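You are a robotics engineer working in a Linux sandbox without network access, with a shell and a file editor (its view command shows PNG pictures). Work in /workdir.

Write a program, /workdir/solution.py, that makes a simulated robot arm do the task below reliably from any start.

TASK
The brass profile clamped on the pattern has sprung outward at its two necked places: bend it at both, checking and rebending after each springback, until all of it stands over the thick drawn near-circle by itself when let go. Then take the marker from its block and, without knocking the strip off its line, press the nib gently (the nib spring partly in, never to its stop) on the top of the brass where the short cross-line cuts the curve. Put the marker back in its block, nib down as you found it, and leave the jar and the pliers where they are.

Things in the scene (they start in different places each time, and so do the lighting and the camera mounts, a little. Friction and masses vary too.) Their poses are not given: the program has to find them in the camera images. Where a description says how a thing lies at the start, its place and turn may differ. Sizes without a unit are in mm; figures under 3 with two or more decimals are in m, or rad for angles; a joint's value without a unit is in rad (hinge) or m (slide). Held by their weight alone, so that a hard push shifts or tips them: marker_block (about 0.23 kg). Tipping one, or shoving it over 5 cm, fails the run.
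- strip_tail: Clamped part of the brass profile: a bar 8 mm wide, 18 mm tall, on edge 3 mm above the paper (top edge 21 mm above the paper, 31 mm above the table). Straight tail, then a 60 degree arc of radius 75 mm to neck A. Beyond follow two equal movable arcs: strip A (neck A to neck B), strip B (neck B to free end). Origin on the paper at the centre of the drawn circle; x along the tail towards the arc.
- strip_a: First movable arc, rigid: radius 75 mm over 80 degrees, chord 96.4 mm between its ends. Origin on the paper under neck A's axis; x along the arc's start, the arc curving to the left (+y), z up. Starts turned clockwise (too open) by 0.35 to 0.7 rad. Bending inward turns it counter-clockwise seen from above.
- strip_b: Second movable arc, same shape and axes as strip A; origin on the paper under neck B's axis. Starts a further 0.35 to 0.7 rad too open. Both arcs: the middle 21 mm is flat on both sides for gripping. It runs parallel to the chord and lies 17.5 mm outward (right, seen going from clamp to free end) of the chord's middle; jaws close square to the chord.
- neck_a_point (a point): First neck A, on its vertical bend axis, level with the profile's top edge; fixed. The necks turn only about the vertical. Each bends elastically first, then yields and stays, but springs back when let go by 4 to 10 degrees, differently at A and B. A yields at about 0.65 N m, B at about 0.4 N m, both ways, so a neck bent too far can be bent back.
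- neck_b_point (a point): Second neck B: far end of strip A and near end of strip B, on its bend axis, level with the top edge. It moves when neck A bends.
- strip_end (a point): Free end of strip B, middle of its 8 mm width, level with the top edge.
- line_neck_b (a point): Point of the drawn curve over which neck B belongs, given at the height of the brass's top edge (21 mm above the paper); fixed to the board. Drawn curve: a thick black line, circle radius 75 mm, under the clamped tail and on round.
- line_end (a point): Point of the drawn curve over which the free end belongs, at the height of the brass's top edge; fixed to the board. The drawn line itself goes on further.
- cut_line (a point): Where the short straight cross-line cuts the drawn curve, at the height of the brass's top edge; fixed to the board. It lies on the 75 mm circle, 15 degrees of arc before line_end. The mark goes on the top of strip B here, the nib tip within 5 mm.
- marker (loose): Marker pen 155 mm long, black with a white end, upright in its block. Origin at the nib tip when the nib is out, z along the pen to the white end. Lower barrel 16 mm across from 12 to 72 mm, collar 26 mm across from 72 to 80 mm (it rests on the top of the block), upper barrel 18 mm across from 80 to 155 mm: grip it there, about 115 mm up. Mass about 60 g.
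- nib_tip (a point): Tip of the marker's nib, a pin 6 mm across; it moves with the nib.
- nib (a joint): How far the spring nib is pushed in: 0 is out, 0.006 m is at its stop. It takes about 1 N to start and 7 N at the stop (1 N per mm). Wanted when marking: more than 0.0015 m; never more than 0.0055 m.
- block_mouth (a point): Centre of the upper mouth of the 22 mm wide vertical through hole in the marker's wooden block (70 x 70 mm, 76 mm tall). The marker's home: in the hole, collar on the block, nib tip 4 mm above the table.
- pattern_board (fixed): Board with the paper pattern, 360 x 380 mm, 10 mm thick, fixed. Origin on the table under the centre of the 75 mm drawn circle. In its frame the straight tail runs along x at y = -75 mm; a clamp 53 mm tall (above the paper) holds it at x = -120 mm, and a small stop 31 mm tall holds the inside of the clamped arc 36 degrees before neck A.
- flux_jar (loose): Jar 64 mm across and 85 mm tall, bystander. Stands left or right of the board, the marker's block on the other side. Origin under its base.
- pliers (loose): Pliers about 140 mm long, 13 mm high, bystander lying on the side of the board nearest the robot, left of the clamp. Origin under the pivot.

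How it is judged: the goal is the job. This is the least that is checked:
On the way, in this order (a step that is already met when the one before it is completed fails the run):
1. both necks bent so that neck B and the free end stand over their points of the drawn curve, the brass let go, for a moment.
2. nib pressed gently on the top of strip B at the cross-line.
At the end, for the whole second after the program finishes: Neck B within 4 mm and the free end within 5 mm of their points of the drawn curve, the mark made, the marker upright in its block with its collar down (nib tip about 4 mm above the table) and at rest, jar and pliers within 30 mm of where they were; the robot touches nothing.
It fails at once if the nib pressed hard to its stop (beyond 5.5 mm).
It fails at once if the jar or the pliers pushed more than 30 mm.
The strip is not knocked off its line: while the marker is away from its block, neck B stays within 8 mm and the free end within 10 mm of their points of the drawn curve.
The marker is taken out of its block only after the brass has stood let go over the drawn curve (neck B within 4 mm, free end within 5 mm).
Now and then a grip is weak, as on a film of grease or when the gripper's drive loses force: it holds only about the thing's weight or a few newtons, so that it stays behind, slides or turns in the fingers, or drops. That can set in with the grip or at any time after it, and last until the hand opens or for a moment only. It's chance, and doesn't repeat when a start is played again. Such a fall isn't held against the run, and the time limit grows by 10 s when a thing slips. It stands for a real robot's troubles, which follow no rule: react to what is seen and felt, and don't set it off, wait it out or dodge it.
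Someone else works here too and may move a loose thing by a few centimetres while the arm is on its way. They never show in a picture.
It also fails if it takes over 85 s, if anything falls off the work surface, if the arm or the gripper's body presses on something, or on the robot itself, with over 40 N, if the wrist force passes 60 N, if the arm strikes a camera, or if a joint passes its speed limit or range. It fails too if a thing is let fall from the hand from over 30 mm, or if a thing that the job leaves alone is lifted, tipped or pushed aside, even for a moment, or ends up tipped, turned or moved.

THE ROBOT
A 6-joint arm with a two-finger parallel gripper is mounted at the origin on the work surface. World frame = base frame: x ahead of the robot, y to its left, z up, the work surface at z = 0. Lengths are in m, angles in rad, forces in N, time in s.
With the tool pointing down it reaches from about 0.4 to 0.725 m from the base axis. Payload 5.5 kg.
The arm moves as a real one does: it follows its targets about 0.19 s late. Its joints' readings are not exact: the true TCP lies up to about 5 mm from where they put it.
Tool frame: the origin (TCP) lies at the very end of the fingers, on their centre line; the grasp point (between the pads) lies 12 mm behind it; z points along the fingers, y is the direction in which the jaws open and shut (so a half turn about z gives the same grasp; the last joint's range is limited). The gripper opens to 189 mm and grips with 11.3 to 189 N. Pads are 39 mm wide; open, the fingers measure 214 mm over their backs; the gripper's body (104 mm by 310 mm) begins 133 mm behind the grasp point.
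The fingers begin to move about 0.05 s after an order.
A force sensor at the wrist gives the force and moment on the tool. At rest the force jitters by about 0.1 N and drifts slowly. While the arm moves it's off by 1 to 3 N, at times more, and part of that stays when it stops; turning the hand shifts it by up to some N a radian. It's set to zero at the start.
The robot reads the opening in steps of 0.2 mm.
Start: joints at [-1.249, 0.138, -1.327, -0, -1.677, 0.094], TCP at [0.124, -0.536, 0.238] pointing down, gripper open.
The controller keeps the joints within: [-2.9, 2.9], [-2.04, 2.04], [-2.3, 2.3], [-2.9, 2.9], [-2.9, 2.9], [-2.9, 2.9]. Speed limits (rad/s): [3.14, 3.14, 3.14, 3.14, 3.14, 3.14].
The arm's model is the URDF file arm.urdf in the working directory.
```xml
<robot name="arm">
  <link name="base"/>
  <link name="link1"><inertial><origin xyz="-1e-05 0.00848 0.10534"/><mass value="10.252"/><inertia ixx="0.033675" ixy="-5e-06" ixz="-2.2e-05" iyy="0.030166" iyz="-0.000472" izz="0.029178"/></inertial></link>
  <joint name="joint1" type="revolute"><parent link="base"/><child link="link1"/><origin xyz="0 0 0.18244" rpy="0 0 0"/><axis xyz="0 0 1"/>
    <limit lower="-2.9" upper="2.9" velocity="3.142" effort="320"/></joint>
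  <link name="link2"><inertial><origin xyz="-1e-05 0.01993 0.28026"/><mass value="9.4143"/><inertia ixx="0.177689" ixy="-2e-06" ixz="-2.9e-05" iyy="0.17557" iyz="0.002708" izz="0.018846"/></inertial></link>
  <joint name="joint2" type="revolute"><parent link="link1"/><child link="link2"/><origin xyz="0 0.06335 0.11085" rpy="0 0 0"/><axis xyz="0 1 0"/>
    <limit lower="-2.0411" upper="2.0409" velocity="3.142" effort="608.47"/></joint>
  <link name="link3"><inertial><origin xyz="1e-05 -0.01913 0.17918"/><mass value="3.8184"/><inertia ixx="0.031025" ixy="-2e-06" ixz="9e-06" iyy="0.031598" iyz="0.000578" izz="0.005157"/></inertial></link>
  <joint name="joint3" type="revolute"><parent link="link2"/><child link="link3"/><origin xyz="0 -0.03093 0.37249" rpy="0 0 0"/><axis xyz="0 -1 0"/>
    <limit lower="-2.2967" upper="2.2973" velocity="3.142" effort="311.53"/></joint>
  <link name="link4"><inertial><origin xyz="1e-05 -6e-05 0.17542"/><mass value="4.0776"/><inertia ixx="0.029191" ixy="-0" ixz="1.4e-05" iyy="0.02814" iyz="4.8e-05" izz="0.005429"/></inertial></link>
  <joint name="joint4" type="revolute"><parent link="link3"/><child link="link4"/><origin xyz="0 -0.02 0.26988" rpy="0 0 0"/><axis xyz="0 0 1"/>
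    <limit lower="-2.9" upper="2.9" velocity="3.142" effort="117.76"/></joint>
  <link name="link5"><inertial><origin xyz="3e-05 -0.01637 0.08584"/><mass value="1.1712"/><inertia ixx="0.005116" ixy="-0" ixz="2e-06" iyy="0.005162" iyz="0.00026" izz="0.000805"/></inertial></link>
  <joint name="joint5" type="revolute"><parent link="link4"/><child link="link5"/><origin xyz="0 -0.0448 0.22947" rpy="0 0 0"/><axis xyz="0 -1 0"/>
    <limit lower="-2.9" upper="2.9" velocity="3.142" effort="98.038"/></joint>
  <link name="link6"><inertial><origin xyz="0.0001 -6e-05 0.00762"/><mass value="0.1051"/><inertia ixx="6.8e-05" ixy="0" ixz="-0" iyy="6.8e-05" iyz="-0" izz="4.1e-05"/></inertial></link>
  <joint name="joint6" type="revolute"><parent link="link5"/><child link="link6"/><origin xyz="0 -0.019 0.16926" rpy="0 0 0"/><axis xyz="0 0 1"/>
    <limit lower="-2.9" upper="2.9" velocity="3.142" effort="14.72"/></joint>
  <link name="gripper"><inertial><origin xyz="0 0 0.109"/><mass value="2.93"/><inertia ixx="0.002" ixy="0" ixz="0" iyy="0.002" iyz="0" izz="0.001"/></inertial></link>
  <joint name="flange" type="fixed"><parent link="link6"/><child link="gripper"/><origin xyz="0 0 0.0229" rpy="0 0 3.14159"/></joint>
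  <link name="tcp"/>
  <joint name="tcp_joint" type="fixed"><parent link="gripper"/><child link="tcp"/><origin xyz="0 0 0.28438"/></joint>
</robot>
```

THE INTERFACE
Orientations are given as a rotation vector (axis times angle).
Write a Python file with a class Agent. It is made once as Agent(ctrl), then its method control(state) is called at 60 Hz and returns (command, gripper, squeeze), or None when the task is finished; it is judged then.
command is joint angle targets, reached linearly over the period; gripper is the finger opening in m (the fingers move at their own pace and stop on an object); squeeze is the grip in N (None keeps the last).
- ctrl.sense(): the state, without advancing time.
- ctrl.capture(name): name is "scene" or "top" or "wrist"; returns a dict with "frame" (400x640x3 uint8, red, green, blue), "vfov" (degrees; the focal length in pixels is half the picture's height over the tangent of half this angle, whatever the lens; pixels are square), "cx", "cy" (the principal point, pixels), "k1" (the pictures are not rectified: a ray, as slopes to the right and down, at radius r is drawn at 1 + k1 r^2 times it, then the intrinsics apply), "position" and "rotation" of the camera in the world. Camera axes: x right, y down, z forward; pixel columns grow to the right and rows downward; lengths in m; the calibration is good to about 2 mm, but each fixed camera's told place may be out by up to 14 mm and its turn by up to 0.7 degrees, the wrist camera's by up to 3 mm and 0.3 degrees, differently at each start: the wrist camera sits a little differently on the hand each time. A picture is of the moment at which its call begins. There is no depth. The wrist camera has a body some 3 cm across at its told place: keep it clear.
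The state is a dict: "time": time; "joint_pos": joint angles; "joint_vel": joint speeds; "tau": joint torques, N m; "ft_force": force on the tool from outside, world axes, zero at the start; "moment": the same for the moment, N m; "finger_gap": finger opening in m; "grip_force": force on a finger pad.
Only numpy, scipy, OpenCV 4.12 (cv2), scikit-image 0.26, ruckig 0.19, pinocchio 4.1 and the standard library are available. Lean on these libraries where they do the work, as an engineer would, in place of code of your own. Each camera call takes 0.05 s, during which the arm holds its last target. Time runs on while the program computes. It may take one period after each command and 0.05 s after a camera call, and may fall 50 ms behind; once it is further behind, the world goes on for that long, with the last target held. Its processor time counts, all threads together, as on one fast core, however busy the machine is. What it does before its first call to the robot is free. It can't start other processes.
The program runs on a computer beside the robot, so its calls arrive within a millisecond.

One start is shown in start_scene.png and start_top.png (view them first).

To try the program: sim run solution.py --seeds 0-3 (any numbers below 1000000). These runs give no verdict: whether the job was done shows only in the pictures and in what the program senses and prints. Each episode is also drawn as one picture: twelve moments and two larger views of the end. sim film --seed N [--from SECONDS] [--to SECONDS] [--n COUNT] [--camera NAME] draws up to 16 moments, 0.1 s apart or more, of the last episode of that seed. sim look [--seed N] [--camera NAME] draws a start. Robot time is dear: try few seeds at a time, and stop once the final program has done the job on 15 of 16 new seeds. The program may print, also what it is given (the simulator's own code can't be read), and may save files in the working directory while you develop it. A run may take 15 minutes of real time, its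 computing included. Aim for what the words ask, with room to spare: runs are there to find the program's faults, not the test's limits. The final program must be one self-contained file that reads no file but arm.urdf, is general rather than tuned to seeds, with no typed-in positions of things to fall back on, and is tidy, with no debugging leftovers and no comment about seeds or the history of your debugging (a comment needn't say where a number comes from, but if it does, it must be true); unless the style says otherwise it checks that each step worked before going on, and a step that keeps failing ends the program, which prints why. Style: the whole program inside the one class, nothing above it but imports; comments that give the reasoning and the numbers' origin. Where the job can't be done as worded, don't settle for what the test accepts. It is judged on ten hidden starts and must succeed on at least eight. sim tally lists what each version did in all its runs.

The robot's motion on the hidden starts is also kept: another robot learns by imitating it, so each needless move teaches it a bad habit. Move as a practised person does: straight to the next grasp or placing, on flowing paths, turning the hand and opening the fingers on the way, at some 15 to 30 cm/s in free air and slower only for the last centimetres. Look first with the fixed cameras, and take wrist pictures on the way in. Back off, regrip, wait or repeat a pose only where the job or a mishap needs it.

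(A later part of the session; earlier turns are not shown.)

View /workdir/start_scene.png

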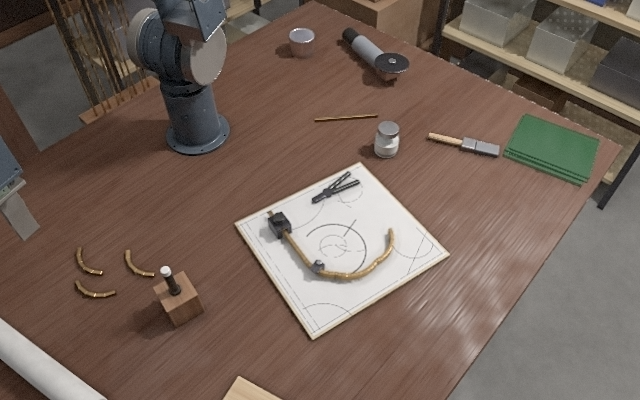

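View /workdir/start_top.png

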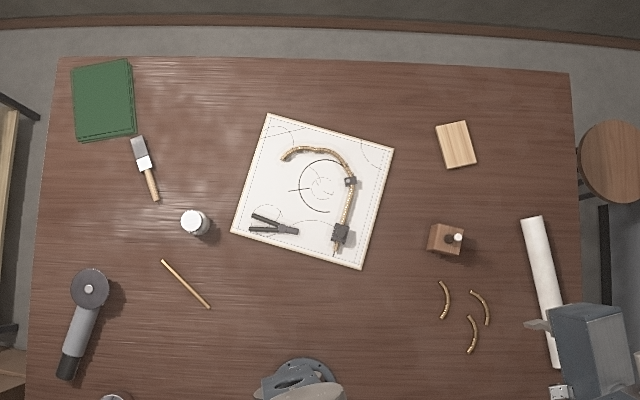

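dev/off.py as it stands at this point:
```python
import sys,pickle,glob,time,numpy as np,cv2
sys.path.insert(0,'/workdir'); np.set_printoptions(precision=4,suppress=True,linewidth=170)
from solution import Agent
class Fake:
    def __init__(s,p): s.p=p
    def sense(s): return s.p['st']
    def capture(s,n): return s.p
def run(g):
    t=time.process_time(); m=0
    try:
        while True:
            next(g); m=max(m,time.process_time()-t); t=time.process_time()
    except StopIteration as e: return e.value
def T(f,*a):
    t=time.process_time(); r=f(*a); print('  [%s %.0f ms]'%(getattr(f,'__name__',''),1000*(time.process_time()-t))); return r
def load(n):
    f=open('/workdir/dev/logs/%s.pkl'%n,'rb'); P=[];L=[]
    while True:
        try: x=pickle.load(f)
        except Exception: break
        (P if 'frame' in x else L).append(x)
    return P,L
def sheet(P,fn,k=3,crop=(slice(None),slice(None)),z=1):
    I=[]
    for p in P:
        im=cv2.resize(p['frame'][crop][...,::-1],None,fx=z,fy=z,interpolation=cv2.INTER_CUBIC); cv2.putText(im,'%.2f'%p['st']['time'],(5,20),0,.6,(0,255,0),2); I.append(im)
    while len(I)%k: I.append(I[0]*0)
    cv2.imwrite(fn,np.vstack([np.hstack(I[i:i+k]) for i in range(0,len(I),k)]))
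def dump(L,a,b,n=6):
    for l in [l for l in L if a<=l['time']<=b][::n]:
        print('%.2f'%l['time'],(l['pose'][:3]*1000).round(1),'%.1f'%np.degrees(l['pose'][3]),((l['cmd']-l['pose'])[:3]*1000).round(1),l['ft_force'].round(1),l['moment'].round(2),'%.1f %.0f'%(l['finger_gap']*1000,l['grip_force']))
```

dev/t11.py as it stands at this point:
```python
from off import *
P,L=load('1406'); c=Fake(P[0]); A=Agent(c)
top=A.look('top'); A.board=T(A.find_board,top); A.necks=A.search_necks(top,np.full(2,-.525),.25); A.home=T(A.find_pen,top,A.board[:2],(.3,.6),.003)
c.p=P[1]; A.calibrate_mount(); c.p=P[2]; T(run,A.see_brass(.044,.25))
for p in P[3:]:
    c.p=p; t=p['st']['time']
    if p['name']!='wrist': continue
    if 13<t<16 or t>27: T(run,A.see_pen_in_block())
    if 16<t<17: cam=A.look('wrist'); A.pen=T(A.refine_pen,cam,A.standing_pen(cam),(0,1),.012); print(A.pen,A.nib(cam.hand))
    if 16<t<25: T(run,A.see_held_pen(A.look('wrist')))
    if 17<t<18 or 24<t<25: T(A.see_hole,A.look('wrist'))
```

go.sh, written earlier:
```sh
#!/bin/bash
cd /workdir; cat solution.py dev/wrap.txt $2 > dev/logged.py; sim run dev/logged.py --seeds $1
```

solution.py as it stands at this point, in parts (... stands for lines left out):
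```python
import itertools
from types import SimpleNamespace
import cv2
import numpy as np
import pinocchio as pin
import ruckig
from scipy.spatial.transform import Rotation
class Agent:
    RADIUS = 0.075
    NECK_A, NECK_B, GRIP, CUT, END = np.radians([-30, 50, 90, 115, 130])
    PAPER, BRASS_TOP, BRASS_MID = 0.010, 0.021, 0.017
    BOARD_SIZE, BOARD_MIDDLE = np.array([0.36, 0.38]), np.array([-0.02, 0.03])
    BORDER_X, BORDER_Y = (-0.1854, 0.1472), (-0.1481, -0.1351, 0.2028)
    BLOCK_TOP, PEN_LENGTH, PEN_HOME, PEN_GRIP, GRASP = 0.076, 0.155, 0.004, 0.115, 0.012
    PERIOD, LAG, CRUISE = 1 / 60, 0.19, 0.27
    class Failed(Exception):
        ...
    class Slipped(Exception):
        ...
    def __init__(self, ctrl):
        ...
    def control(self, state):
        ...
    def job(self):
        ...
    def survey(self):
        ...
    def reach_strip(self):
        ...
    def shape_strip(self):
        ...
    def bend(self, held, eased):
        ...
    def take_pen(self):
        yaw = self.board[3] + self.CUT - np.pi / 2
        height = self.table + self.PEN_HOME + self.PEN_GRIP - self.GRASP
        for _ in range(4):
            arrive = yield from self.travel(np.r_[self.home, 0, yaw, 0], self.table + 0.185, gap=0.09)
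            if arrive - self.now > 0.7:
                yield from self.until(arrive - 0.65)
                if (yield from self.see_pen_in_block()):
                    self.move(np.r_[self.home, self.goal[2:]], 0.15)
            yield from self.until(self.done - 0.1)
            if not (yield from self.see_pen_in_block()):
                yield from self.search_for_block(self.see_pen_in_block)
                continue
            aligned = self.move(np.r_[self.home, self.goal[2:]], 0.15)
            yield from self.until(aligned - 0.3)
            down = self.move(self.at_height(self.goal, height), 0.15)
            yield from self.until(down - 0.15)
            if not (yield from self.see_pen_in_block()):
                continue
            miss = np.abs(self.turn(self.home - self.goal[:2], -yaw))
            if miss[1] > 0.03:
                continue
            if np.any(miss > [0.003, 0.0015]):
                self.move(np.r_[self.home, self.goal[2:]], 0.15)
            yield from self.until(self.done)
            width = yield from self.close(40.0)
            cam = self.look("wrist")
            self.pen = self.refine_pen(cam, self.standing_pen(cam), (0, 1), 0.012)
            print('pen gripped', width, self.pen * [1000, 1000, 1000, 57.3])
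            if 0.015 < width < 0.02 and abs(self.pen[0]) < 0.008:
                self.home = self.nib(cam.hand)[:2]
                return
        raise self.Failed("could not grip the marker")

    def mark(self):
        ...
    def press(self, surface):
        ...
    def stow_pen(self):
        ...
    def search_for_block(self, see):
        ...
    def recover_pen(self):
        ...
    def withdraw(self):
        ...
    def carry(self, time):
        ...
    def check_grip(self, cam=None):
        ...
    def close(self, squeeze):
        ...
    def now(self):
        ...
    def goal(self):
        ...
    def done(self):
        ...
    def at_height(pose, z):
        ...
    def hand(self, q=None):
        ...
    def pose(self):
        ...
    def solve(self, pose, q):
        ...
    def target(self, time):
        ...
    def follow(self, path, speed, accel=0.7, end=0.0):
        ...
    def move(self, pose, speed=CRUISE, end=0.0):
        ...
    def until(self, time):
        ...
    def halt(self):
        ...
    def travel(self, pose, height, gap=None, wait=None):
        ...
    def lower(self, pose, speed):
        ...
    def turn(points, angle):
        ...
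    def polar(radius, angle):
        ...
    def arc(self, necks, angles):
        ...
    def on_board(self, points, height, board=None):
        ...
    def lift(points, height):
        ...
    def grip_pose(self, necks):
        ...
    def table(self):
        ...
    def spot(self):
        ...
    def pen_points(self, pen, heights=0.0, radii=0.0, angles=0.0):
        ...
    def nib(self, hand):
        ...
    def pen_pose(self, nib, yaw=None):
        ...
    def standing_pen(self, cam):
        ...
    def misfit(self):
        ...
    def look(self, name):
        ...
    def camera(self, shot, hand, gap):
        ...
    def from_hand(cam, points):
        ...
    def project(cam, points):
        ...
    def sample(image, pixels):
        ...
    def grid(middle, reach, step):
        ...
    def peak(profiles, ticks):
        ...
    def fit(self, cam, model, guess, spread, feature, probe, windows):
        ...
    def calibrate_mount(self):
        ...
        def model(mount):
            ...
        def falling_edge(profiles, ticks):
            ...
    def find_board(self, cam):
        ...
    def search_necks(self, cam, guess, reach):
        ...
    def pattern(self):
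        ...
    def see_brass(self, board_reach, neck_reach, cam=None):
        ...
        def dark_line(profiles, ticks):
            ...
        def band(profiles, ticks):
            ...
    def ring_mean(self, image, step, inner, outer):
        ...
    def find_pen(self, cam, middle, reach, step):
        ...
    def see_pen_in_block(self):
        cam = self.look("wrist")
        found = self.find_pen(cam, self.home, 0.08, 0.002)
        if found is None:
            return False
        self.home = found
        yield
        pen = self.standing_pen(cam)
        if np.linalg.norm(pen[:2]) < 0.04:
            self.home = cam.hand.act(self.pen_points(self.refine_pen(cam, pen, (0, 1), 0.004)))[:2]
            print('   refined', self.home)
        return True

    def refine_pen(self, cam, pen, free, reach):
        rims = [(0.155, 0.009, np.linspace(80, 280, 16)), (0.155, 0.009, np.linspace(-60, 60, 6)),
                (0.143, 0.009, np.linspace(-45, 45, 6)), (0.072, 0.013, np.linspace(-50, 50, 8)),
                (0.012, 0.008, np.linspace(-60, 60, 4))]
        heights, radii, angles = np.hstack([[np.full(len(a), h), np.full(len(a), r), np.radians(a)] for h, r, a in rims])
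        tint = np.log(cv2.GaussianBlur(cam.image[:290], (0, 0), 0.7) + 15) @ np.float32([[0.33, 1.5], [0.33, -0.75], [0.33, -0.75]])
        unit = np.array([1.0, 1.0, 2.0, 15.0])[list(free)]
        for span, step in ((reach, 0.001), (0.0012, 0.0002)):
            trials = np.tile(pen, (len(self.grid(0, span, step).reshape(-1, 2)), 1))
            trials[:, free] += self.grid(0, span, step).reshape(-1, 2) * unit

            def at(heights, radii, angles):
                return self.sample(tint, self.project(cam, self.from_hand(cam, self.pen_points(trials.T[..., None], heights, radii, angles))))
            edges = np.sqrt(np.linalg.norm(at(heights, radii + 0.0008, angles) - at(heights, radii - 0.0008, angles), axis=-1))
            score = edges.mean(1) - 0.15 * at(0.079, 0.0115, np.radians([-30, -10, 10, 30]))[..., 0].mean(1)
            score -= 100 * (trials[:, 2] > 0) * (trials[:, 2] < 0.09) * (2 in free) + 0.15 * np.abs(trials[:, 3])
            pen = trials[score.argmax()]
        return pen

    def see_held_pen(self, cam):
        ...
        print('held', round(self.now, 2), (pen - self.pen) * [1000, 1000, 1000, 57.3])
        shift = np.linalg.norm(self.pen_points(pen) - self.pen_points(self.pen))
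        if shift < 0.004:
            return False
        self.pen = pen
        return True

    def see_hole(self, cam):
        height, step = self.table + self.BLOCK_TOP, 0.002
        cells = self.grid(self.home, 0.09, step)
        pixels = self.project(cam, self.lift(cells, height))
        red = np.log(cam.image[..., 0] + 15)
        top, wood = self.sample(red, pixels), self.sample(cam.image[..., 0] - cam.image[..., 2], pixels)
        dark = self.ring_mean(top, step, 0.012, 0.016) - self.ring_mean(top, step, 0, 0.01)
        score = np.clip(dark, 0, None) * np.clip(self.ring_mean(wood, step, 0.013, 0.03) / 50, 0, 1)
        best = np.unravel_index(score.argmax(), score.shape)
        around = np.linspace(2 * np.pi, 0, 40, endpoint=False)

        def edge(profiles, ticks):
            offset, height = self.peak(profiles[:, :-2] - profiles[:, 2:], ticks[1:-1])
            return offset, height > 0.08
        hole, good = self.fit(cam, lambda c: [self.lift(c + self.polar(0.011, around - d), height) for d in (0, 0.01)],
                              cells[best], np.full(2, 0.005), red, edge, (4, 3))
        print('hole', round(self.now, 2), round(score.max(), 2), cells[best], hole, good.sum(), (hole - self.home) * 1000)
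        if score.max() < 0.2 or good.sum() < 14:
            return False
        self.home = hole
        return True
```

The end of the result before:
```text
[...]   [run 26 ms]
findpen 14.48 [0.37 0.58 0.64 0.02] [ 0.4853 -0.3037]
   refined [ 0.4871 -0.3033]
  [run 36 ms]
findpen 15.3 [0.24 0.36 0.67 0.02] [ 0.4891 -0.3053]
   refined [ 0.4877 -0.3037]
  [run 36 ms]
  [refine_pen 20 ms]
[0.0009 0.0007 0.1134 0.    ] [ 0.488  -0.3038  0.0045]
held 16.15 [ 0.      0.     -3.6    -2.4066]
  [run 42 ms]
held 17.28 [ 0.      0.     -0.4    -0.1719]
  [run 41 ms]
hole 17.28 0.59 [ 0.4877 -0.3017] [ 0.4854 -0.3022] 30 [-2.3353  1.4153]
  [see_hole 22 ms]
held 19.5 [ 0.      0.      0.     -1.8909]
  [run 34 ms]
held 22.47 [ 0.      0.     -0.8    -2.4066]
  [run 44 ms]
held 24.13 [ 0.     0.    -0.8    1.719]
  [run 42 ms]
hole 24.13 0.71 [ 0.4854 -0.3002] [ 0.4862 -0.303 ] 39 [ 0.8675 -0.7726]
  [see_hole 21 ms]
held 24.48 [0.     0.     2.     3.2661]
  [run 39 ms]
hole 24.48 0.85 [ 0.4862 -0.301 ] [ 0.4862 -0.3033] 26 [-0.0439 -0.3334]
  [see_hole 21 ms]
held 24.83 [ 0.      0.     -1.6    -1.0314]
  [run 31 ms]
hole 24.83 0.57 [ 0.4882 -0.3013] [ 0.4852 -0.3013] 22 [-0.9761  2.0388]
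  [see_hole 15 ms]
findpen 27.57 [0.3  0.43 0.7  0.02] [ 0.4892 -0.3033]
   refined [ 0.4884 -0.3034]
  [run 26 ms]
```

```bash
cd /workdir; cat > dev/t12.py <<'E'
from off import *
P,L=load('1406'); c=Fake(P[0]); A=Agent(c); A.board=np.array([0,0,.0105,0,0,0])
c.p=P[1]; A.calibrate_mount(); pen=np.array([.0009,.0007,.1134,0]); I=[];J=[]
for p in P[3:]:
    c.p=p; t=p['st']['time']
    if p['name']!='wrist' or not 16<t<25: continue
    cam=A.look('wrist'); z=9
    im=cv2.resize(p['frame'][188:268,291:321,::-1],None,fx=z,fy=z,interpolation=cv2.INTER_CUBIC); im=cv2.convertScaleAbs(im,alpha=1.5)
    tint=np.log(cv2.GaussianBlur(cam.image,(0,0),.7)+15)@np.float32([[.33,1.5],[.33,-.75],[.33,-.75]])
    g=np.sqrt(sum((cv2.Sobel(tint,-1,a,1-a)**2).sum(2) for a in (0,1)))
    gm=cv2.cvtColor(cv2.resize(np.clip(g[188:268,291:321]*180,0,255).astype(np.uint8),None,fx=z,fy=z,interpolation=cv2.INTER_CUBIC),cv2.COLOR_GRAY2BGR)
    for h,r,a in [(0.155, 0.009, np.linspace(0, 360, 24)),(0.143, 0.009, np.linspace(-45, 45, 6)), (0.072, 0.013, np.linspace(-50, 50, 8)),(0.08, 0.009, np.linspace(-50, 50, 8)),(0.012, 0.008, np.linspace(-60, 60, 4))]:
        for u in A.project(cam,A.from_hand(cam,A.pen_points(pen,h,r,np.radians(a)))):
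            for m in(im,gm): cv2.circle(m,tuple(((u-[291,188]+.5)*z).astype(int)),2,(0,255,0),-1)
    I.append(im);J.append(gm)
cv2.imwrite('pics/a.png',np.vstack([np.hstack(I),np.hstack(J)]))
E
python dev/t12.py
```

View /workdir/pics/a.png

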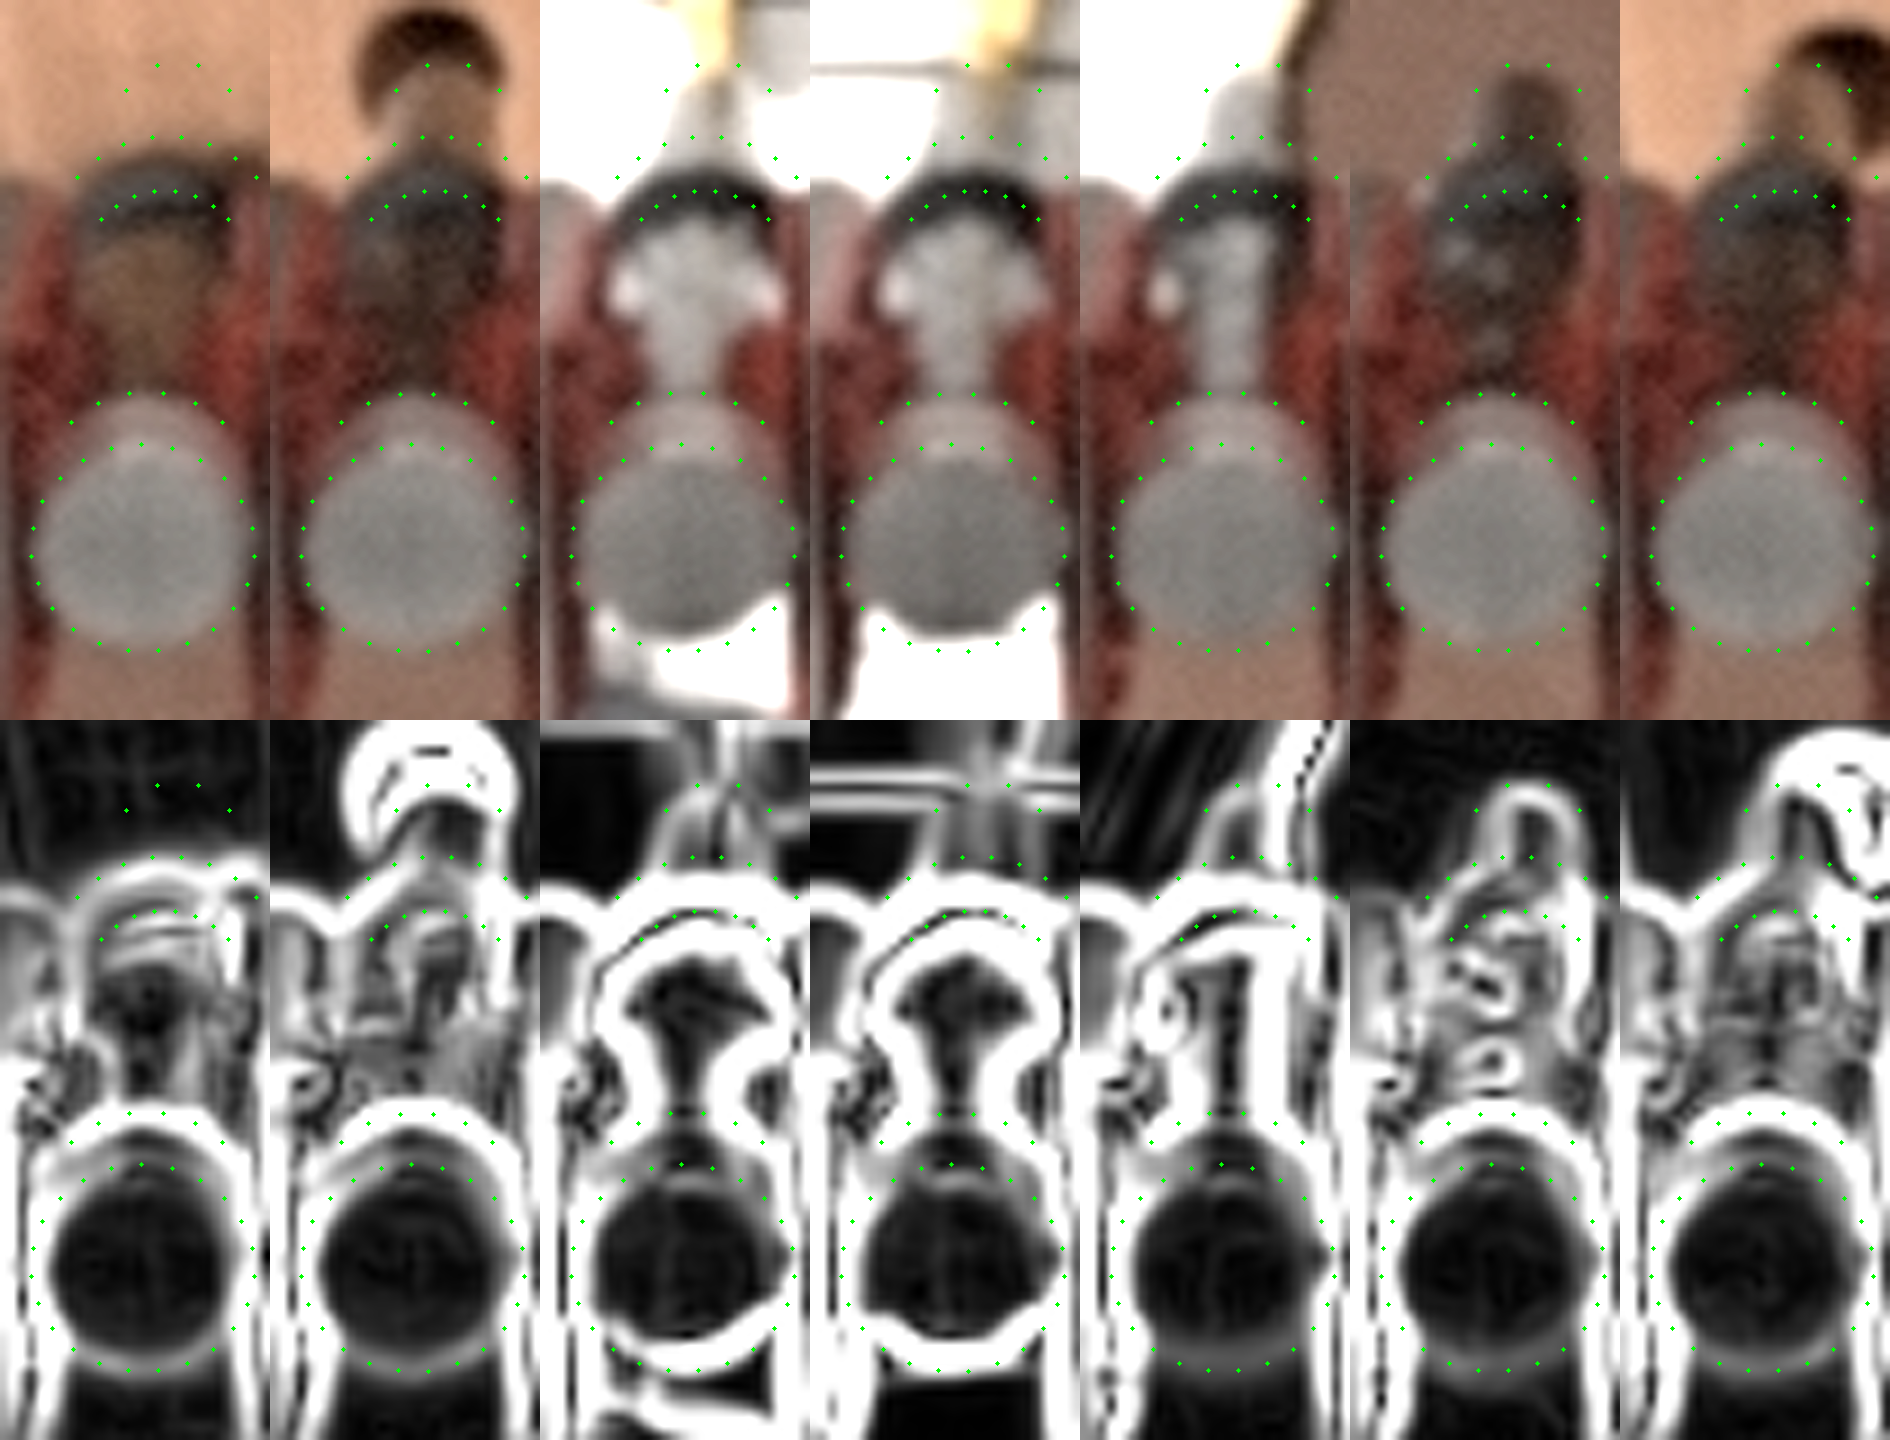

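```bash
cd /workdir; python - <<'E'
s=open('solution.py').read()
i=s.index("    def refine_pen("); j=s.index("    def see_hole(")
s=s[:i]+'''    def match_pen(self, cam, pens, whole=False):
        rims = [(0.155, 0.0088, np.linspace(110, 250, 16)), (0.143, 0.009, np.linspace(-55, 55, 10))]
        if whole:
            rims += [(0.072, 0.0115, np.linspace(-45, 45, 8)), (0.012, 0.007, np.linspace(-70, 70, 8))]
        heights, radii, angles = np.hstack([[np.full(len(a), h), np.full(len(a), r), np.radians(a)] for h, r, a in rims])

        def at(image, heights, radii, angles):
            return self.sample(image, self.project(cam, self.from_hand(cam, self.pen_points(pens.T[..., None], heights, radii, angles))))
        if not hasattr(cam, "light"):
            cam.light = cv2.GaussianBlur((cam.image[:290] / 255) ** 2, (0, 0), 0.7)
            cam.level = cv2.blur(cam.light.sum(2), (9, 9)) + 0.02
        change = at(cam.light, heights, radii + 0.0008, angles) - at(cam.light, heights, radii - 0.0008, angles)
        score = np.sqrt(np.abs(change).sum(-1) / at(cam.level, heights, radii, angles)).mean(1)
        self.dbg=score
        return pens[score.argmax()]

    def refine_pen(self, cam, pen, reach):
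        for span, step in ((reach, 0.001), (0.001, 0.0002)):
            shifts = self.grid(0, span, step).reshape(-1, 2)
            pen = self.match_pen(cam, pen + np.c_[shifts, 0 * shifts])
        return pen

    def see_held_pen(self, cam):
        slides = np.arange(-0.022, 0.046, 0.0004)
        pen = self.match_pen(cam, self.pen + slides[:, None] * [0, 0, 1, 0])
        print('held', round(self.now, 2), (pen - self.pen) * [1000, 1000, 1000, 57.3], self.dbg.max().round(2), self.dbg[np.abs(slides - pen[2] + self.pen[2]) > .008].max().round(2))
        yield
        if abs(pen[2] - self.pen[2]) < 0.003:
            return False
        self.pen = pen
        return True

'''+s[j:]
s=s.replace("(0, 1), 0.012)","0.012)").replace("(0, 1), 0.004)","0.004)")
open('solution.py','w').write(s)
E
sed -i 's/(0,1),.012/.012/' dev/t11.py; python dev/t11.py
```

```text
  [find_board 232 ms]
findpen 0.0 [0.64 0.92 0.69 0.1 ] [ 0.4973 -0.3057]
  [find_pen 117 ms]
see 3.9 [495.   15.2  10.5] [-7.21 -0.01  0.05] 205 [-36.4  -38.54] 35 36
  [run 96 ms]
findpen 13.83 [0.61 1.01 0.61 0.05] [ 0.4873 -0.3017]
  [run 20 ms]
findpen 14.48 [0.37 0.58 0.64 0.02] [ 0.4853 -0.3037]
   refined [ 0.4875 -0.3034]
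  [run 29 ms]
findpen 15.3 [0.24 0.37 0.65 0.02] [ 0.4875 -0.3054]
   refined [ 0.488  -0.3036]
  [run 34 ms]
  [refine_pen 16 ms]
[0.0008 0.0007 0.1134 0.    ] [ 0.4878 -0.3038  0.0045]
held 16.15 [0. 0. 0. 0.] 0.71 0.43
  [run 10 ms]
held 17.28 [0. 0. 0. 0.] 0.7 0.41
  [run 10 ms]
hole 17.28 0.6 [ 0.488  -0.3016] [ 0.4854 -0.3022] 30 [-2.5988  1.3212]
  [see_hole 15 ms]
held 19.5 [0.  0.  1.6 0. ] 0.73 0.64
  [run 10 ms]
held 22.47 [0.  0.  0.8 0. ] 0.73 0.49
  [run 10 ms]
held 24.13 [ 0.   0.  -0.4  0. ] 0.58 0.4
  [run 10 ms]
hole 24.13 0.71 [ 0.4854 -0.3002] [ 0.4862 -0.303 ] 39 [ 0.8592 -0.7726]
  [see_hole 16 ms]
held 24.48 [ 0.   0.  -0.4  0. ] 0.64 0.44
  [run 11 ms]
hole 24.48 0.85 [ 0.4862 -0.301 ] [ 0.4862 -0.3034] 27 [-0.0284 -0.3427]
  [see_hole 16 ms]
held 24.83 [0. 0. 0. 0.] 0.67 0.43
  [run 10 ms]
hole 24.83 0.57 [ 0.4882 -0.3014] [ 0.4852 -0.3013] 22 [-0.9858  2.0615]
  [see_hole 16 ms]
findpen 27.57 [0.3  0.43 0.7  0.02] [ 0.4892 -0.3033]
   refined [ 0.4883 -0.3032]
  [run 29 ms]
```

```bash
cd /workdir; sed -i 's/            print(.pen gripped., width, self.pen \* \[1000, 1000, 1000, 57.3\])/&\n            self.pen[1] = 0/' solution.py; dev/go.sh 3-8
```

```text
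seed 3: ran (24.85 s, 0.17 s of it while the program computed)
  peaks (forces smoothed over 0.04 s; joint_speed as a share of its limit): {'wrist_N': 21.72, 'joint_speed': 0.33}
  printed:
    LOG 4547
    findpen 0.05 [0.43 0.74 0.58 0.15] [0.4085 0.383 ]
    survey [ 0.4835 -0.013   0.01    0.05    0.      0.    ] [-0.345 -0.605] [0.4085 0.383 ] [-0.5538 -0.2091  0.5089  0.0936]
    see 3.63 [473.1   0.7  10.5] [ 3.48 -0.01  0.08] 161 [-22.01 -29.01] 35 36
    closed 0.009506 [1.8971 5.7006 1.84  ]
    see 8.08 [473.6   0.1  10.5] [3.45 0.04 0.1 ] 90 [-0.25 -3.69] 35 29
    pass 8.0833 [5. 5.] [-0.25  -3.693] [5.25  8.693] [0.0004 0.0067]
    closed 0.0097 [  3.0928 -14.8472  -1.5433]
    see 10.53 [473.7   0.3  10.5] [ 3.44 -0.    0.08] 96 [-0.23  1.16] 35 30
    pass 10.5333 [-0.25   8.693] [-0.2289  1.1566] [-0.      7.5363] [0.0004 0.0015]
    findpen 12.03 [0.71 0.9  0.79 0.04] [0.4025 0.389 ]
    findpen 12.58 [0.74 0.95 0.77 0.06] [0.4025 0.389 ]
       refined [0.4034 0.389 ]
    findpen 13.37 [0.85 0.96 0.88 0.12] [0.4034 0.389 ]
       refined [0.4036 0.3887]
    pen gripped 0.017266 [  0.0592   0.4169 115.3666   0.    ]
    held 14.55 [0.  0.  0.4 0. ] 0.96 0.42
    held 16.05 [0.  0.  0.4 0. ] 0.83 0.59
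    held 16.4 [ 0.   0.  -0.4  0. ] 0.73 0.52
    see 16.47 [472.9  -0.3   9.6] [ 3.61 -0.    0.02] 120 [-0.13  1.21] 35 35
    pressed 18.8167 -0.7970879953567924 3.7704602284935427 -0.006825556993176191 [ 0.0404 -0.008  -6.861 ]
    held 20.65 [0.  0.  0.4 0. ] 0.95 0.42
    hole 20.67 0.85 [0.4015 0.3872] [0.4006 0.3879] 39 [-2.9487 -1.2743]
    held 21.1 [0.  0.  0.4 0. ] 0.93 0.38
    hole 21.12 0.76 [0.4026 0.3879] [0.4005 0.3868] 30 [-0.0449 -1.094 ]
    stow True [0.4004 0.3868 0.0075]
    findpen 23.4 [0.83 0.94 0.87 0.12] [0.4005 0.3868]
       refined [0.3997 0.3859]
    done 23.55
seed 4: ran (62.38 s, 0.23 s of it while the program computed)
  peaks (forces smoothed over 0.04 s; joint_speed as a share of its limit): {'wrist_N': 21.39, 'joint_speed': 0.29}
  printed:
    LOG 7305
    findpen 0.05 [0.43 0.58 0.74 0.19] [ 0.4575 -0.39  ]
    survey [ 0.5685  0.057   0.01   -0.05    0.      0.    ] [-0.565 -0.485] [ 0.4575 -0.39  ] [-1.2104 -1.2062 -1.3857  0.6099]
    see 4.13 [572.5  56.6   9.4] [-2.89 -0.    0.08] 180 [-32.41 -27.13] 35 36
    closed 0.009506 [1.8966 3.1137 1.8019]
    see 8.67 [572.3  56.4   9.1] [-2.9   0.03  0.08] 92 [-0.86 -3.9 ] 35 30
    pass 8.6667 [5. 5.] [-0.859  -3.8994] [5.859  8.8994] [0.0014 0.0084]
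    closed 0.009506 [  1.5725 -13.6783  -0.2023]
    see 11.48 [572.3  56.5   9. ] [-2.92 -0.02  0.07] 95 [0.35 1.26] 35 30
    pass 11.4833 [5.859  8.8994] [0.3542 1.2607] [5.5047 7.6387] [0.0006 0.0029]
    closed 0.0097 [  0.9753 -11.5227  -1.2566]
    see 13.8 [572.2  56.6   9. ] [-2.91 -0.02  0.07] 96 [0.41 1.08] 35 30
    pass 13.8 [ 0.3542 -7.6387] [0.4149 1.0829] [0.     8.7216] [0.0007 0.0027]
    closed 0.0097 [-0.5241  4.1291  0.485 ]
    see 16.47 [572.2  56.6   9. ] [-2.92 -0.02  0.07] 94 [ 0.34 -1.86] 35 30
    pass 16.4667 [-5.5047 -8.7216] [ 0.3435 -1.8643] [5.8482 6.8573] [0.0006 0.0025]
    closed 0.0097 [-0.1872  1.0252  0.2666]
    see 18.75 [572.2  56.6   9. ] [-2.92 -0.03  0.07] 97 [ 0.31 -1.91] 35 30
    pass 18.75 [0.3435 6.8573] [ 0.312  -1.9122] [-0.      8.7695] [0.0005 0.0026]
    closed 0.009506 [0.1082 0.3986 0.0995]
    see 21.12 [572.2  56.6   9.1] [-2.92 -0.02  0.07] 97 [0.35 0.63] 35 30
    pass 21.1167 [0.312  8.7695] [0.3527 0.6314] [0.     8.1381] [0.0006 0.0019]
    findpen 23.4 [0.03 0.07 0.44 0.02] [ 0.4735 -0.334 ]
    findpen 23.95 [0.54 0.7  0.77 0.05] [ 0.4655 -0.396 ]
       refined [ 0.4651 -0.3967]
    findpen 24.83 [0.55 0.61 0.9  0.1 ] [ 0.4671 -0.3967]
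       refined [ 0.4659 -0.397 ]
    pen gripped 0.017266 [  0.8362  -0.4566 115.4088   0.    ]
    held 26.02 [0. 0. 0. 0.] 0.76 0.54
    held 28.25 [  0.   0. -14.   0.] 0.52 0.48
    28.3 s: the marker has moved in the fingers
    held 30.58 [ 0.  0. 14.  0.] 0.76 0.55
    hole 30.6 0.79 [ 0.464  -0.3966] [ 0.4629 -0.3956] 30 [-3.1015  1.0519]
    held 31.03 [0. 0. 0. 0.] 0.76 0.51
    hole 31.05 0.62 [ 0.4649 -0.3956] [ 0.4628 -0.3956] 26 [-0.0794 -0.0814]
    stow True [ 0.4627 -0.3957  0.0069]
    findpen 33.05 [0.56 0.65 0.86 0.09] [ 0.4628 -0.3956]
       refined [ 0.4617 -0.3946]
    findpen 33.6 [0.5  0.63 0.8  0.03] [ 0.4637 -0.3966]
       refined [ 0.4612 -0.3957]
    findpen 34.38 [0.54 0.63 0.86 0.1 ] [ 0.4632 -0.3957]
       refined [ 0.4633 -0.3958]
    pen gripped 0.017266 [  1.0502  -0.5093 115.385    0.    ]
    held 35.57 [ 0.   0.  -0.4  0. ] 0.75 0.54
    held 37.8 [  0.   0. -14.   0.] 0.52 0.48
    37.8 s: the marker has moved in the fingers
    held 40.13 [ 0.  0. 14.  0.] 0.76 0.55
    hole 40.15 0.78 [ 0.4607 -0.3929] [ 0.4597 -0.3935] 28 [-2.9727  1.3749]
    held 40.58 [ 0.   0.  -0.4  0. ] 0.76 0.52
    hole 40.6 0.63 [ 0.4617 -0.3935] [ 0.4598 -0.3936] 27 [ 0.0491 -0.0688]
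    stow True [ 0.4596 -0.3936  0.0069]
    findpen 42.6 [0.54 0.64 0.83 0.09] [ 0.4598 -0.3936]
       refined [ 0.4586 -0.393 ]
    findpen 43.15 [0.51 0.62 0.81 0.03] [ 0.4606 -0.393 ]
       refined [ 0.4585 -0.3941]
    findpen 43.93 [0.55 0.63 0.87 0.1 ] [ 0.4605 -0.3941]
       refined [ 0.4598 -0.3945]
    pen gripped 0.017266 [  1.0395  -0.7475 115.4084   0.    ]
    held 45.12 [ 0.   0.  -0.4  0. ] 0.75 0.57
    held 47.35 [  0.    0.  -14.4   0. ] 0.51 0.47
    47.4 s: the marker has moved in the fingers
    held 49.68 [ 0.   0.  14.4  0. ] 0.77 0.55
    hole 49.7 0.79 [ 0.4577 -0.3917] [ 0.457  -0.3918] 28 [-2.6745  1.8561]
    held 50.13 [0. 0. 0. 0.] 0.75 0.52
    hole 50.15 0.63 [ 0.459  -0.3918] [ 0.457  -0.3917] 28 [-0.0582  0.0843]
    stow True [ 0.4568 -0.3918  0.0069]
    findpen 52.17 [0.55 0.65 0.85 0.09] [ 0.457  -0.3917]
       refined [ 0.4558 -0.3911]
    findpen 52.72 [0.51 0.63 0.81 0.03] [ 0.4578 -0.3911]
       refined [ 0.4558 -0.3919]
    findpen 53.5 [0.55 0.63 0.88 0.1 ] [ 0.4578 -0.3919]
       refined [ 0.4572 -0.392 ]
    pen gripped 0.017266 [  1.2629  -0.4728 115.4428   0.    ]
    held 54.68 [0. 0. 0. 0.] 0.75 0.55
    held 56.9 [  0.   0. -14.   0.] 0.52 0.48
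    56.9 s: the marker has moved in the fingers
    held 59.22 [ 0.  0. 14.  0.] 0.78 0.56
    hole 59.23 0.8 [ 0.4551 -0.3897] [ 0.4543 -0.3899] 29 [-2.7924  1.7374]
    held 59.67 [0. 0. 0. 0.] 0.76 0.52
    hole 59.68 0.61 [ 0.4563 -0.3899] [ 0.4541 -0.3901] 27 [-0.1234 -0.2049]
    stow True [ 0.454  -0.3901  0.0068]
    Stopped at 61.1 s: the marker keeps slipping
seed 5: ran (26.5 s, 0.17 s of it while the program computed)
  peaks (forces smoothed over 0.04 s; joint_speed as a share of its limit): {'wrist_N': 21.21, 'joint_speed': 0.31}
  printed:
    LOG 9040
    findpen 0.05 [0.63 0.99 0.64 0.08] [ 0.4796 -0.4344]
    survey [ 0.5396 -0.0174  0.01   -0.2     0.      0.    ] [-0.325 -0.485] [ 0.4796 -0.4344] [-2.5538 -1.4925 -0.6098 -0.0944]
    see 3.72 [533.7 -17.5   9.9] [-9.83  0.    0.1 ] 167 [-21.49 -27.4 ] 35 36
    closed 0.009506 [1.7631 3.7046 1.6643]
    see 7.92 [534.2 -17.7   9.5] [-9.85  0.02  0.08] 94 [ 0.49 -4.95] 35 30
    pass 7.9167 [5. 5.] [ 0.4852 -4.9494] [4.5148 9.9494] [0.0008 0.0074]
    closed 0.009506 [ 0.5386 -8.6145  0.5083]
    see 10.33 [534.2 -17.5   9.5] [-9.85 -0.05  0.07] 93 [ 0.59 -1.24] 35 30
    pass 10.3333 [-4.5148  9.9494] [ 0.5867 -1.2362] [ 5.1015 11.1855] [0.001  0.0013]
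    findpen 12.48 [0.59 0.93 0.63 0.02] [ 0.4816 -0.4324]
    findpen 13.03 [0.31 0.51 0.61 0.01] [ 0.4816 -0.4324]
       refined [ 0.482  -0.4331]
    findpen 13.82 [0.25 0.44 0.56 0.04] [ 0.482  -0.4331]
       refined [ 0.4821 -0.4325]
    pen gripped 0.017266 [  0.2203  -0.0361 115.3279   0.    ]
    held 15.0 [0.  0.  0.4 0. ] 0.75 0.42
    held 17.1 [0.  0.  0.8 0. ] 0.68 0.46
    held 17.45 [0.  0.  0.8 0. ] 0.66 0.54
    see 17.52 [533.5 -18.    8.7] [-9.87 -0.02  0.01] 105 [ 0.52 -1.27] 35 36
    pressed 19.8833 -0.45030331727977146 3.9267859708582655 -0.007258592890115767 [-0.0081  0.1691 -7.29  ]
    held 22.32 [0.  0.  0.4 0. ] 0.75 0.42
    hole 22.33 0.79 [ 0.4804 -0.431 ] [ 0.4806 -0.4327] 32 [-1.8721  0.3817]
    held 22.77 [0.  0.  0.4 0. ] 0.72 0.43
    hole 22.78 0.64 [ 0.4826 -0.4307] [ 0.4797 -0.432 ] 27 [-0.8636  0.6265]
    stow True [ 0.4803 -0.4323  0.0081]
    findpen 25.05 [0.28 0.45 0.63 0.03] [ 0.4797 -0.432 ]
       refined [ 0.4788 -0.4318]
    done 25.2
seed 6: ran (25.4 s, 0.23 s of it while the program computed)
  peaks (forces smoothed over 0.04 s; joint_speed as a share of its limit): {'wrist_N': 18.26, 'joint_speed': 0.29}
  printed:
    LOG 2377
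    findpen 0.05 [0.53 0.68 0.78 0.19] [0.4305 0.389 ]
    survey [0.5235 0.035  0.01   0.05   0.     0.    ] [-0.725 -0.565] [0.4305 0.389 ] [-0.8245 -1.4383  1.7469  0.5066]
    see 4.02 [523.9  40.4  10.5] [ 3.1  -0.05  0.11] 200 [-39.79 -32.75] 35 36
    closed 0.009506 [2.4472 2.4337 1.9715]
    see 8.92 [523.6  39.3  10.3] [3.12 0.02 0.1 ] 91 [-0.12 -4.03] 35 28
    pass 8.9167 [5. 5.] [-0.12   -4.0287] [5.12   9.0287] [0.0002 0.007 ]
    closed 0.009506 [-0.3211  1.5496  1.304 ]
    see 11.4 [523.6  39.4  10.2] [ 3.08 -0.01  0.08] 95 [-0.09 -0.5 ] 35 30
    pass 11.4 [-0.12    9.0287] [-0.0933 -0.5005] [-0.      9.5292] [0.0002 0.001 ]
    findpen 12.8 [0.92 0.8  1.16 0.05] [0.4285 0.391 ]
    findpen 13.35 [0.55 0.58 0.95 0.02] [0.4305 0.391 ]
       refined [0.4301 0.3909]
    findpen 14.13 [0.58 0.55 1.06 0.05] [0.4321 0.3909]
       refined [0.431  0.3912]
    pen gripped 0.017266 [  1.2046   0.2368 115.3444   0.    ]
    held 15.32 [0. 0. 0. 0.] 0.79 0.6
    held 16.68 [0. 0. 0. 0.] 0.84 0.58
    held 17.03 [0.  0.  0.8 0. ] 0.56 0.52
    see 17.1 [522.7  38.7   9.6] [ 3.14 -0.02  0.03] 109 [-0.27 -0.02] 35 35
    pressed 19.5 -0.6085177089996369 3.9103213340575813 -0.007320929717326244 [ 0.063  -0.062  -7.3291]
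    held 21.2 [0. 0. 0. 0.] 0.75 0.6
    hole 21.22 0.9 [0.4293 0.3896] [0.4283 0.3901] 40 [-3.0076 -1.4609]
    held 21.65 [0. 0. 0. 0.] 0.76 0.59
    hole 21.67 0.81 [0.4303 0.3901] [0.4278 0.3891] 31 [-0.4686 -0.9955]
    stow True [0.4279 0.3893 0.0081]
    findpen 23.95 [0.54 0.57 0.95 0.03] [0.4278 0.3891]
       refined [0.4264 0.3879]
    done 24.1
seed 7: ran (24.57 s, 0.15 s of it while the program computed)
  peaks (forces smoothed over 0.04 s; joint_speed as a share of its limit): {'wrist_N': 20.62, 'joint_speed': 0.32}
  printed:
    LOG 0201
    findpen 0.05 [0.44 0.82 0.53 0.17] [0.4599 0.3502]
    survey [ 0.4869 -0.0158  0.01   -0.1     0.      0.    ] [-0.425 -0.685] [0.4599 0.3502] [ 0.0691  0.2564  0.3177 -0.0489]
    see 3.65 [475.8 -12.6  10.8] [-6.82  0.01  0.14] 204 [-26.43 -37.35] 35 36
    closed 0.009506 [1.9485 2.0956 1.8807]
    see 8.2 [476.8 -13.3  10.4] [-6.81  0.03  0.09] 91 [ 0.59 -4.11] 35 28
    pass 8.2 [5. 5.] [ 0.5867 -4.1128] [4.4133 9.1128] [0.001  0.0058]
    closed 0.009506 [  0.7065 -11.9382   0.0868]
    see 10.62 [476.8 -13.1  10.3] [-6.83 -0.04  0.06] 97 [ 0.63 -1.25] 35 29
    pass 10.6167 [-4.4133  9.1128] [ 0.6339 -1.2515] [ 5.0473 10.3643] [0.0011 0.0013]
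    findpen 12.02 [0.86 1.06 0.81 0.05] [0.4559 0.3522]
    findpen 12.57 [0.7  0.88 0.79 0.16] [0.4539 0.3522]
       refined [0.4558 0.3521]
    findpen 13.35 [0.75 0.89 0.83 0.15] [0.4558 0.3521]
       refined [0.4562 0.3522]
    pen gripped 0.017266 [  0.6067   0.6901 115.3627   0.    ]
    held 14.53 [0. 0. 0. 0.] 0.97 0.5
    held 15.9 [0. 0. 0. 0.] 0.94 0.56
    held 16.25 [0. 0. 0. 0.] 0.92 0.57
    see 16.32 [475.9 -14.2   9.5] [-6.78 -0.03  0.03] 118 [ 0.76 -1.61] 35 35
    pressed 18.65 -0.36544502199362816 3.7173661923336527 -0.007298391616551311 [-0.0536  0.3337 -7.3312]
    held 20.37 [0. 0. 0. 0.] 0.94 0.44
    hole 20.38 0.85 [0.4546 0.3502] [0.4535 0.3508] 39 [-3.0912 -1.4394]
    held 20.82 [0. 0. 0. 0.] 0.94 0.44
    hole 20.83 0.79 [0.4555 0.3508] [0.453  0.3496] 30 [-0.5309 -1.1774]
    stow True [0.4529 0.35   0.0078]
    findpen 23.12 [0.75 0.87 0.87 0.15] [0.453  0.3496]
       refined [0.4519 0.3491]
    done 23.2667
seed 8: ran (25.07 s, 0.2 s of it while the program computed)
  peaks (forces smoothed over 0.04 s; joint_speed as a share of its limit): {'wrist_N': 18.69, 'joint_speed': 0.29}
  printed:
    LOG 8410
    findpen 0.05 [0.51 0.96 0.53 0.17] [0.4705 0.34  ]
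    survey [ 0.4915 -0.029   0.01    0.05    0.      0.    ] [-0.645 -0.525] [0.4705 0.34  ] [-0.0523 -0.0083  0.4053 -0.0831]
    see 3.7 [483.9 -15.2  10.1] [ 2.07 -0.04  0.15] 185 [-37.99 -27.1 ] 35 36
    closed 0.009506 [1.6898 2.255  1.5491]
    see 8.55 [484.1 -16.9  10.3] [2.1  0.01 0.07] 92 [ 0.04 -4.53] 35 28
    pass 8.55 [5. 5.] [ 0.0395 -4.5259] [4.9605 9.5259] [0.0001 0.0075]
    closed 0.009506 [  3.3259 -12.2475  -0.0824]
    see 11.05 [484.  -16.6  10.1] [ 1.99 -0.06  0.07] 95 [0.04 0.96] 35 30
    pass 11.05 [0.0395 9.5259] [0.0445 0.9574] [0.     8.5685] [0.0001 0.0017]
    findpen 12.43 [0.88 0.93 0.94 0.07] [0.4625 0.346 ]
    findpen 12.98 [0.63 0.83 0.76 0.07] [0.4625 0.346 ]
       refined [0.4636 0.3459]
    findpen 13.77 [0.61 0.77 0.79 0.02] [0.4636 0.3459]
       refined [0.4643 0.346 ]
    pen gripped 0.017266 [  0.3774   0.3258 115.3909   0.    ]
    held 14.95 [0. 0. 0. 0.] 0.81 0.51
    held 16.33 [ 0.   0.  -0.4  0. ] 0.7 0.63
    held 16.68 [0. 0. 0. 0.] 0.57 0.53
    see 16.75 [483.5 -18.3   9. ] [ 2.1  -0.03  0.01] 112 [0.09 0.63] 35 35
    pressed 19.1 -0.5516286722458125 3.8637820439957054 -0.0068240147480005744 [ 0.075  -0.3065 -6.8637]
    held 20.83 [0. 0. 0. 0.] 0.84 0.53
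    hole 20.85 0.79 [0.4623 0.3439] [0.4616 0.3453] 40 [-2.6666 -0.6134]
    held 21.28 [0. 0. 0. 0.] 0.81 0.56
    hole 21.3 0.7 [0.4636 0.3433] [0.461  0.3436] 31 [-0.6224 -1.7597]
    stow True [0.4606 0.3442 0.0073]
    findpen 23.62 [0.59 0.76 0.78 0.03] [0.459  0.3436]
       refined [0.4595 0.3431]
    done 23.7667
seed 3 drawn, picture: /workdir/pics/film_11_3.png
seed 4 drawn, picture: /workdir/pics/film_11_4.png
seed 5 drawn, picture: /workdir/pics/film_11_5.png
seed 6 drawn, picture: /workdir/pics/film_11_6.png
seed 7 drawn, picture: /workdir/pics/film_11_7.png
seed 8 drawn, picture: /workdir/pics/film_11_8.png
6 run
```

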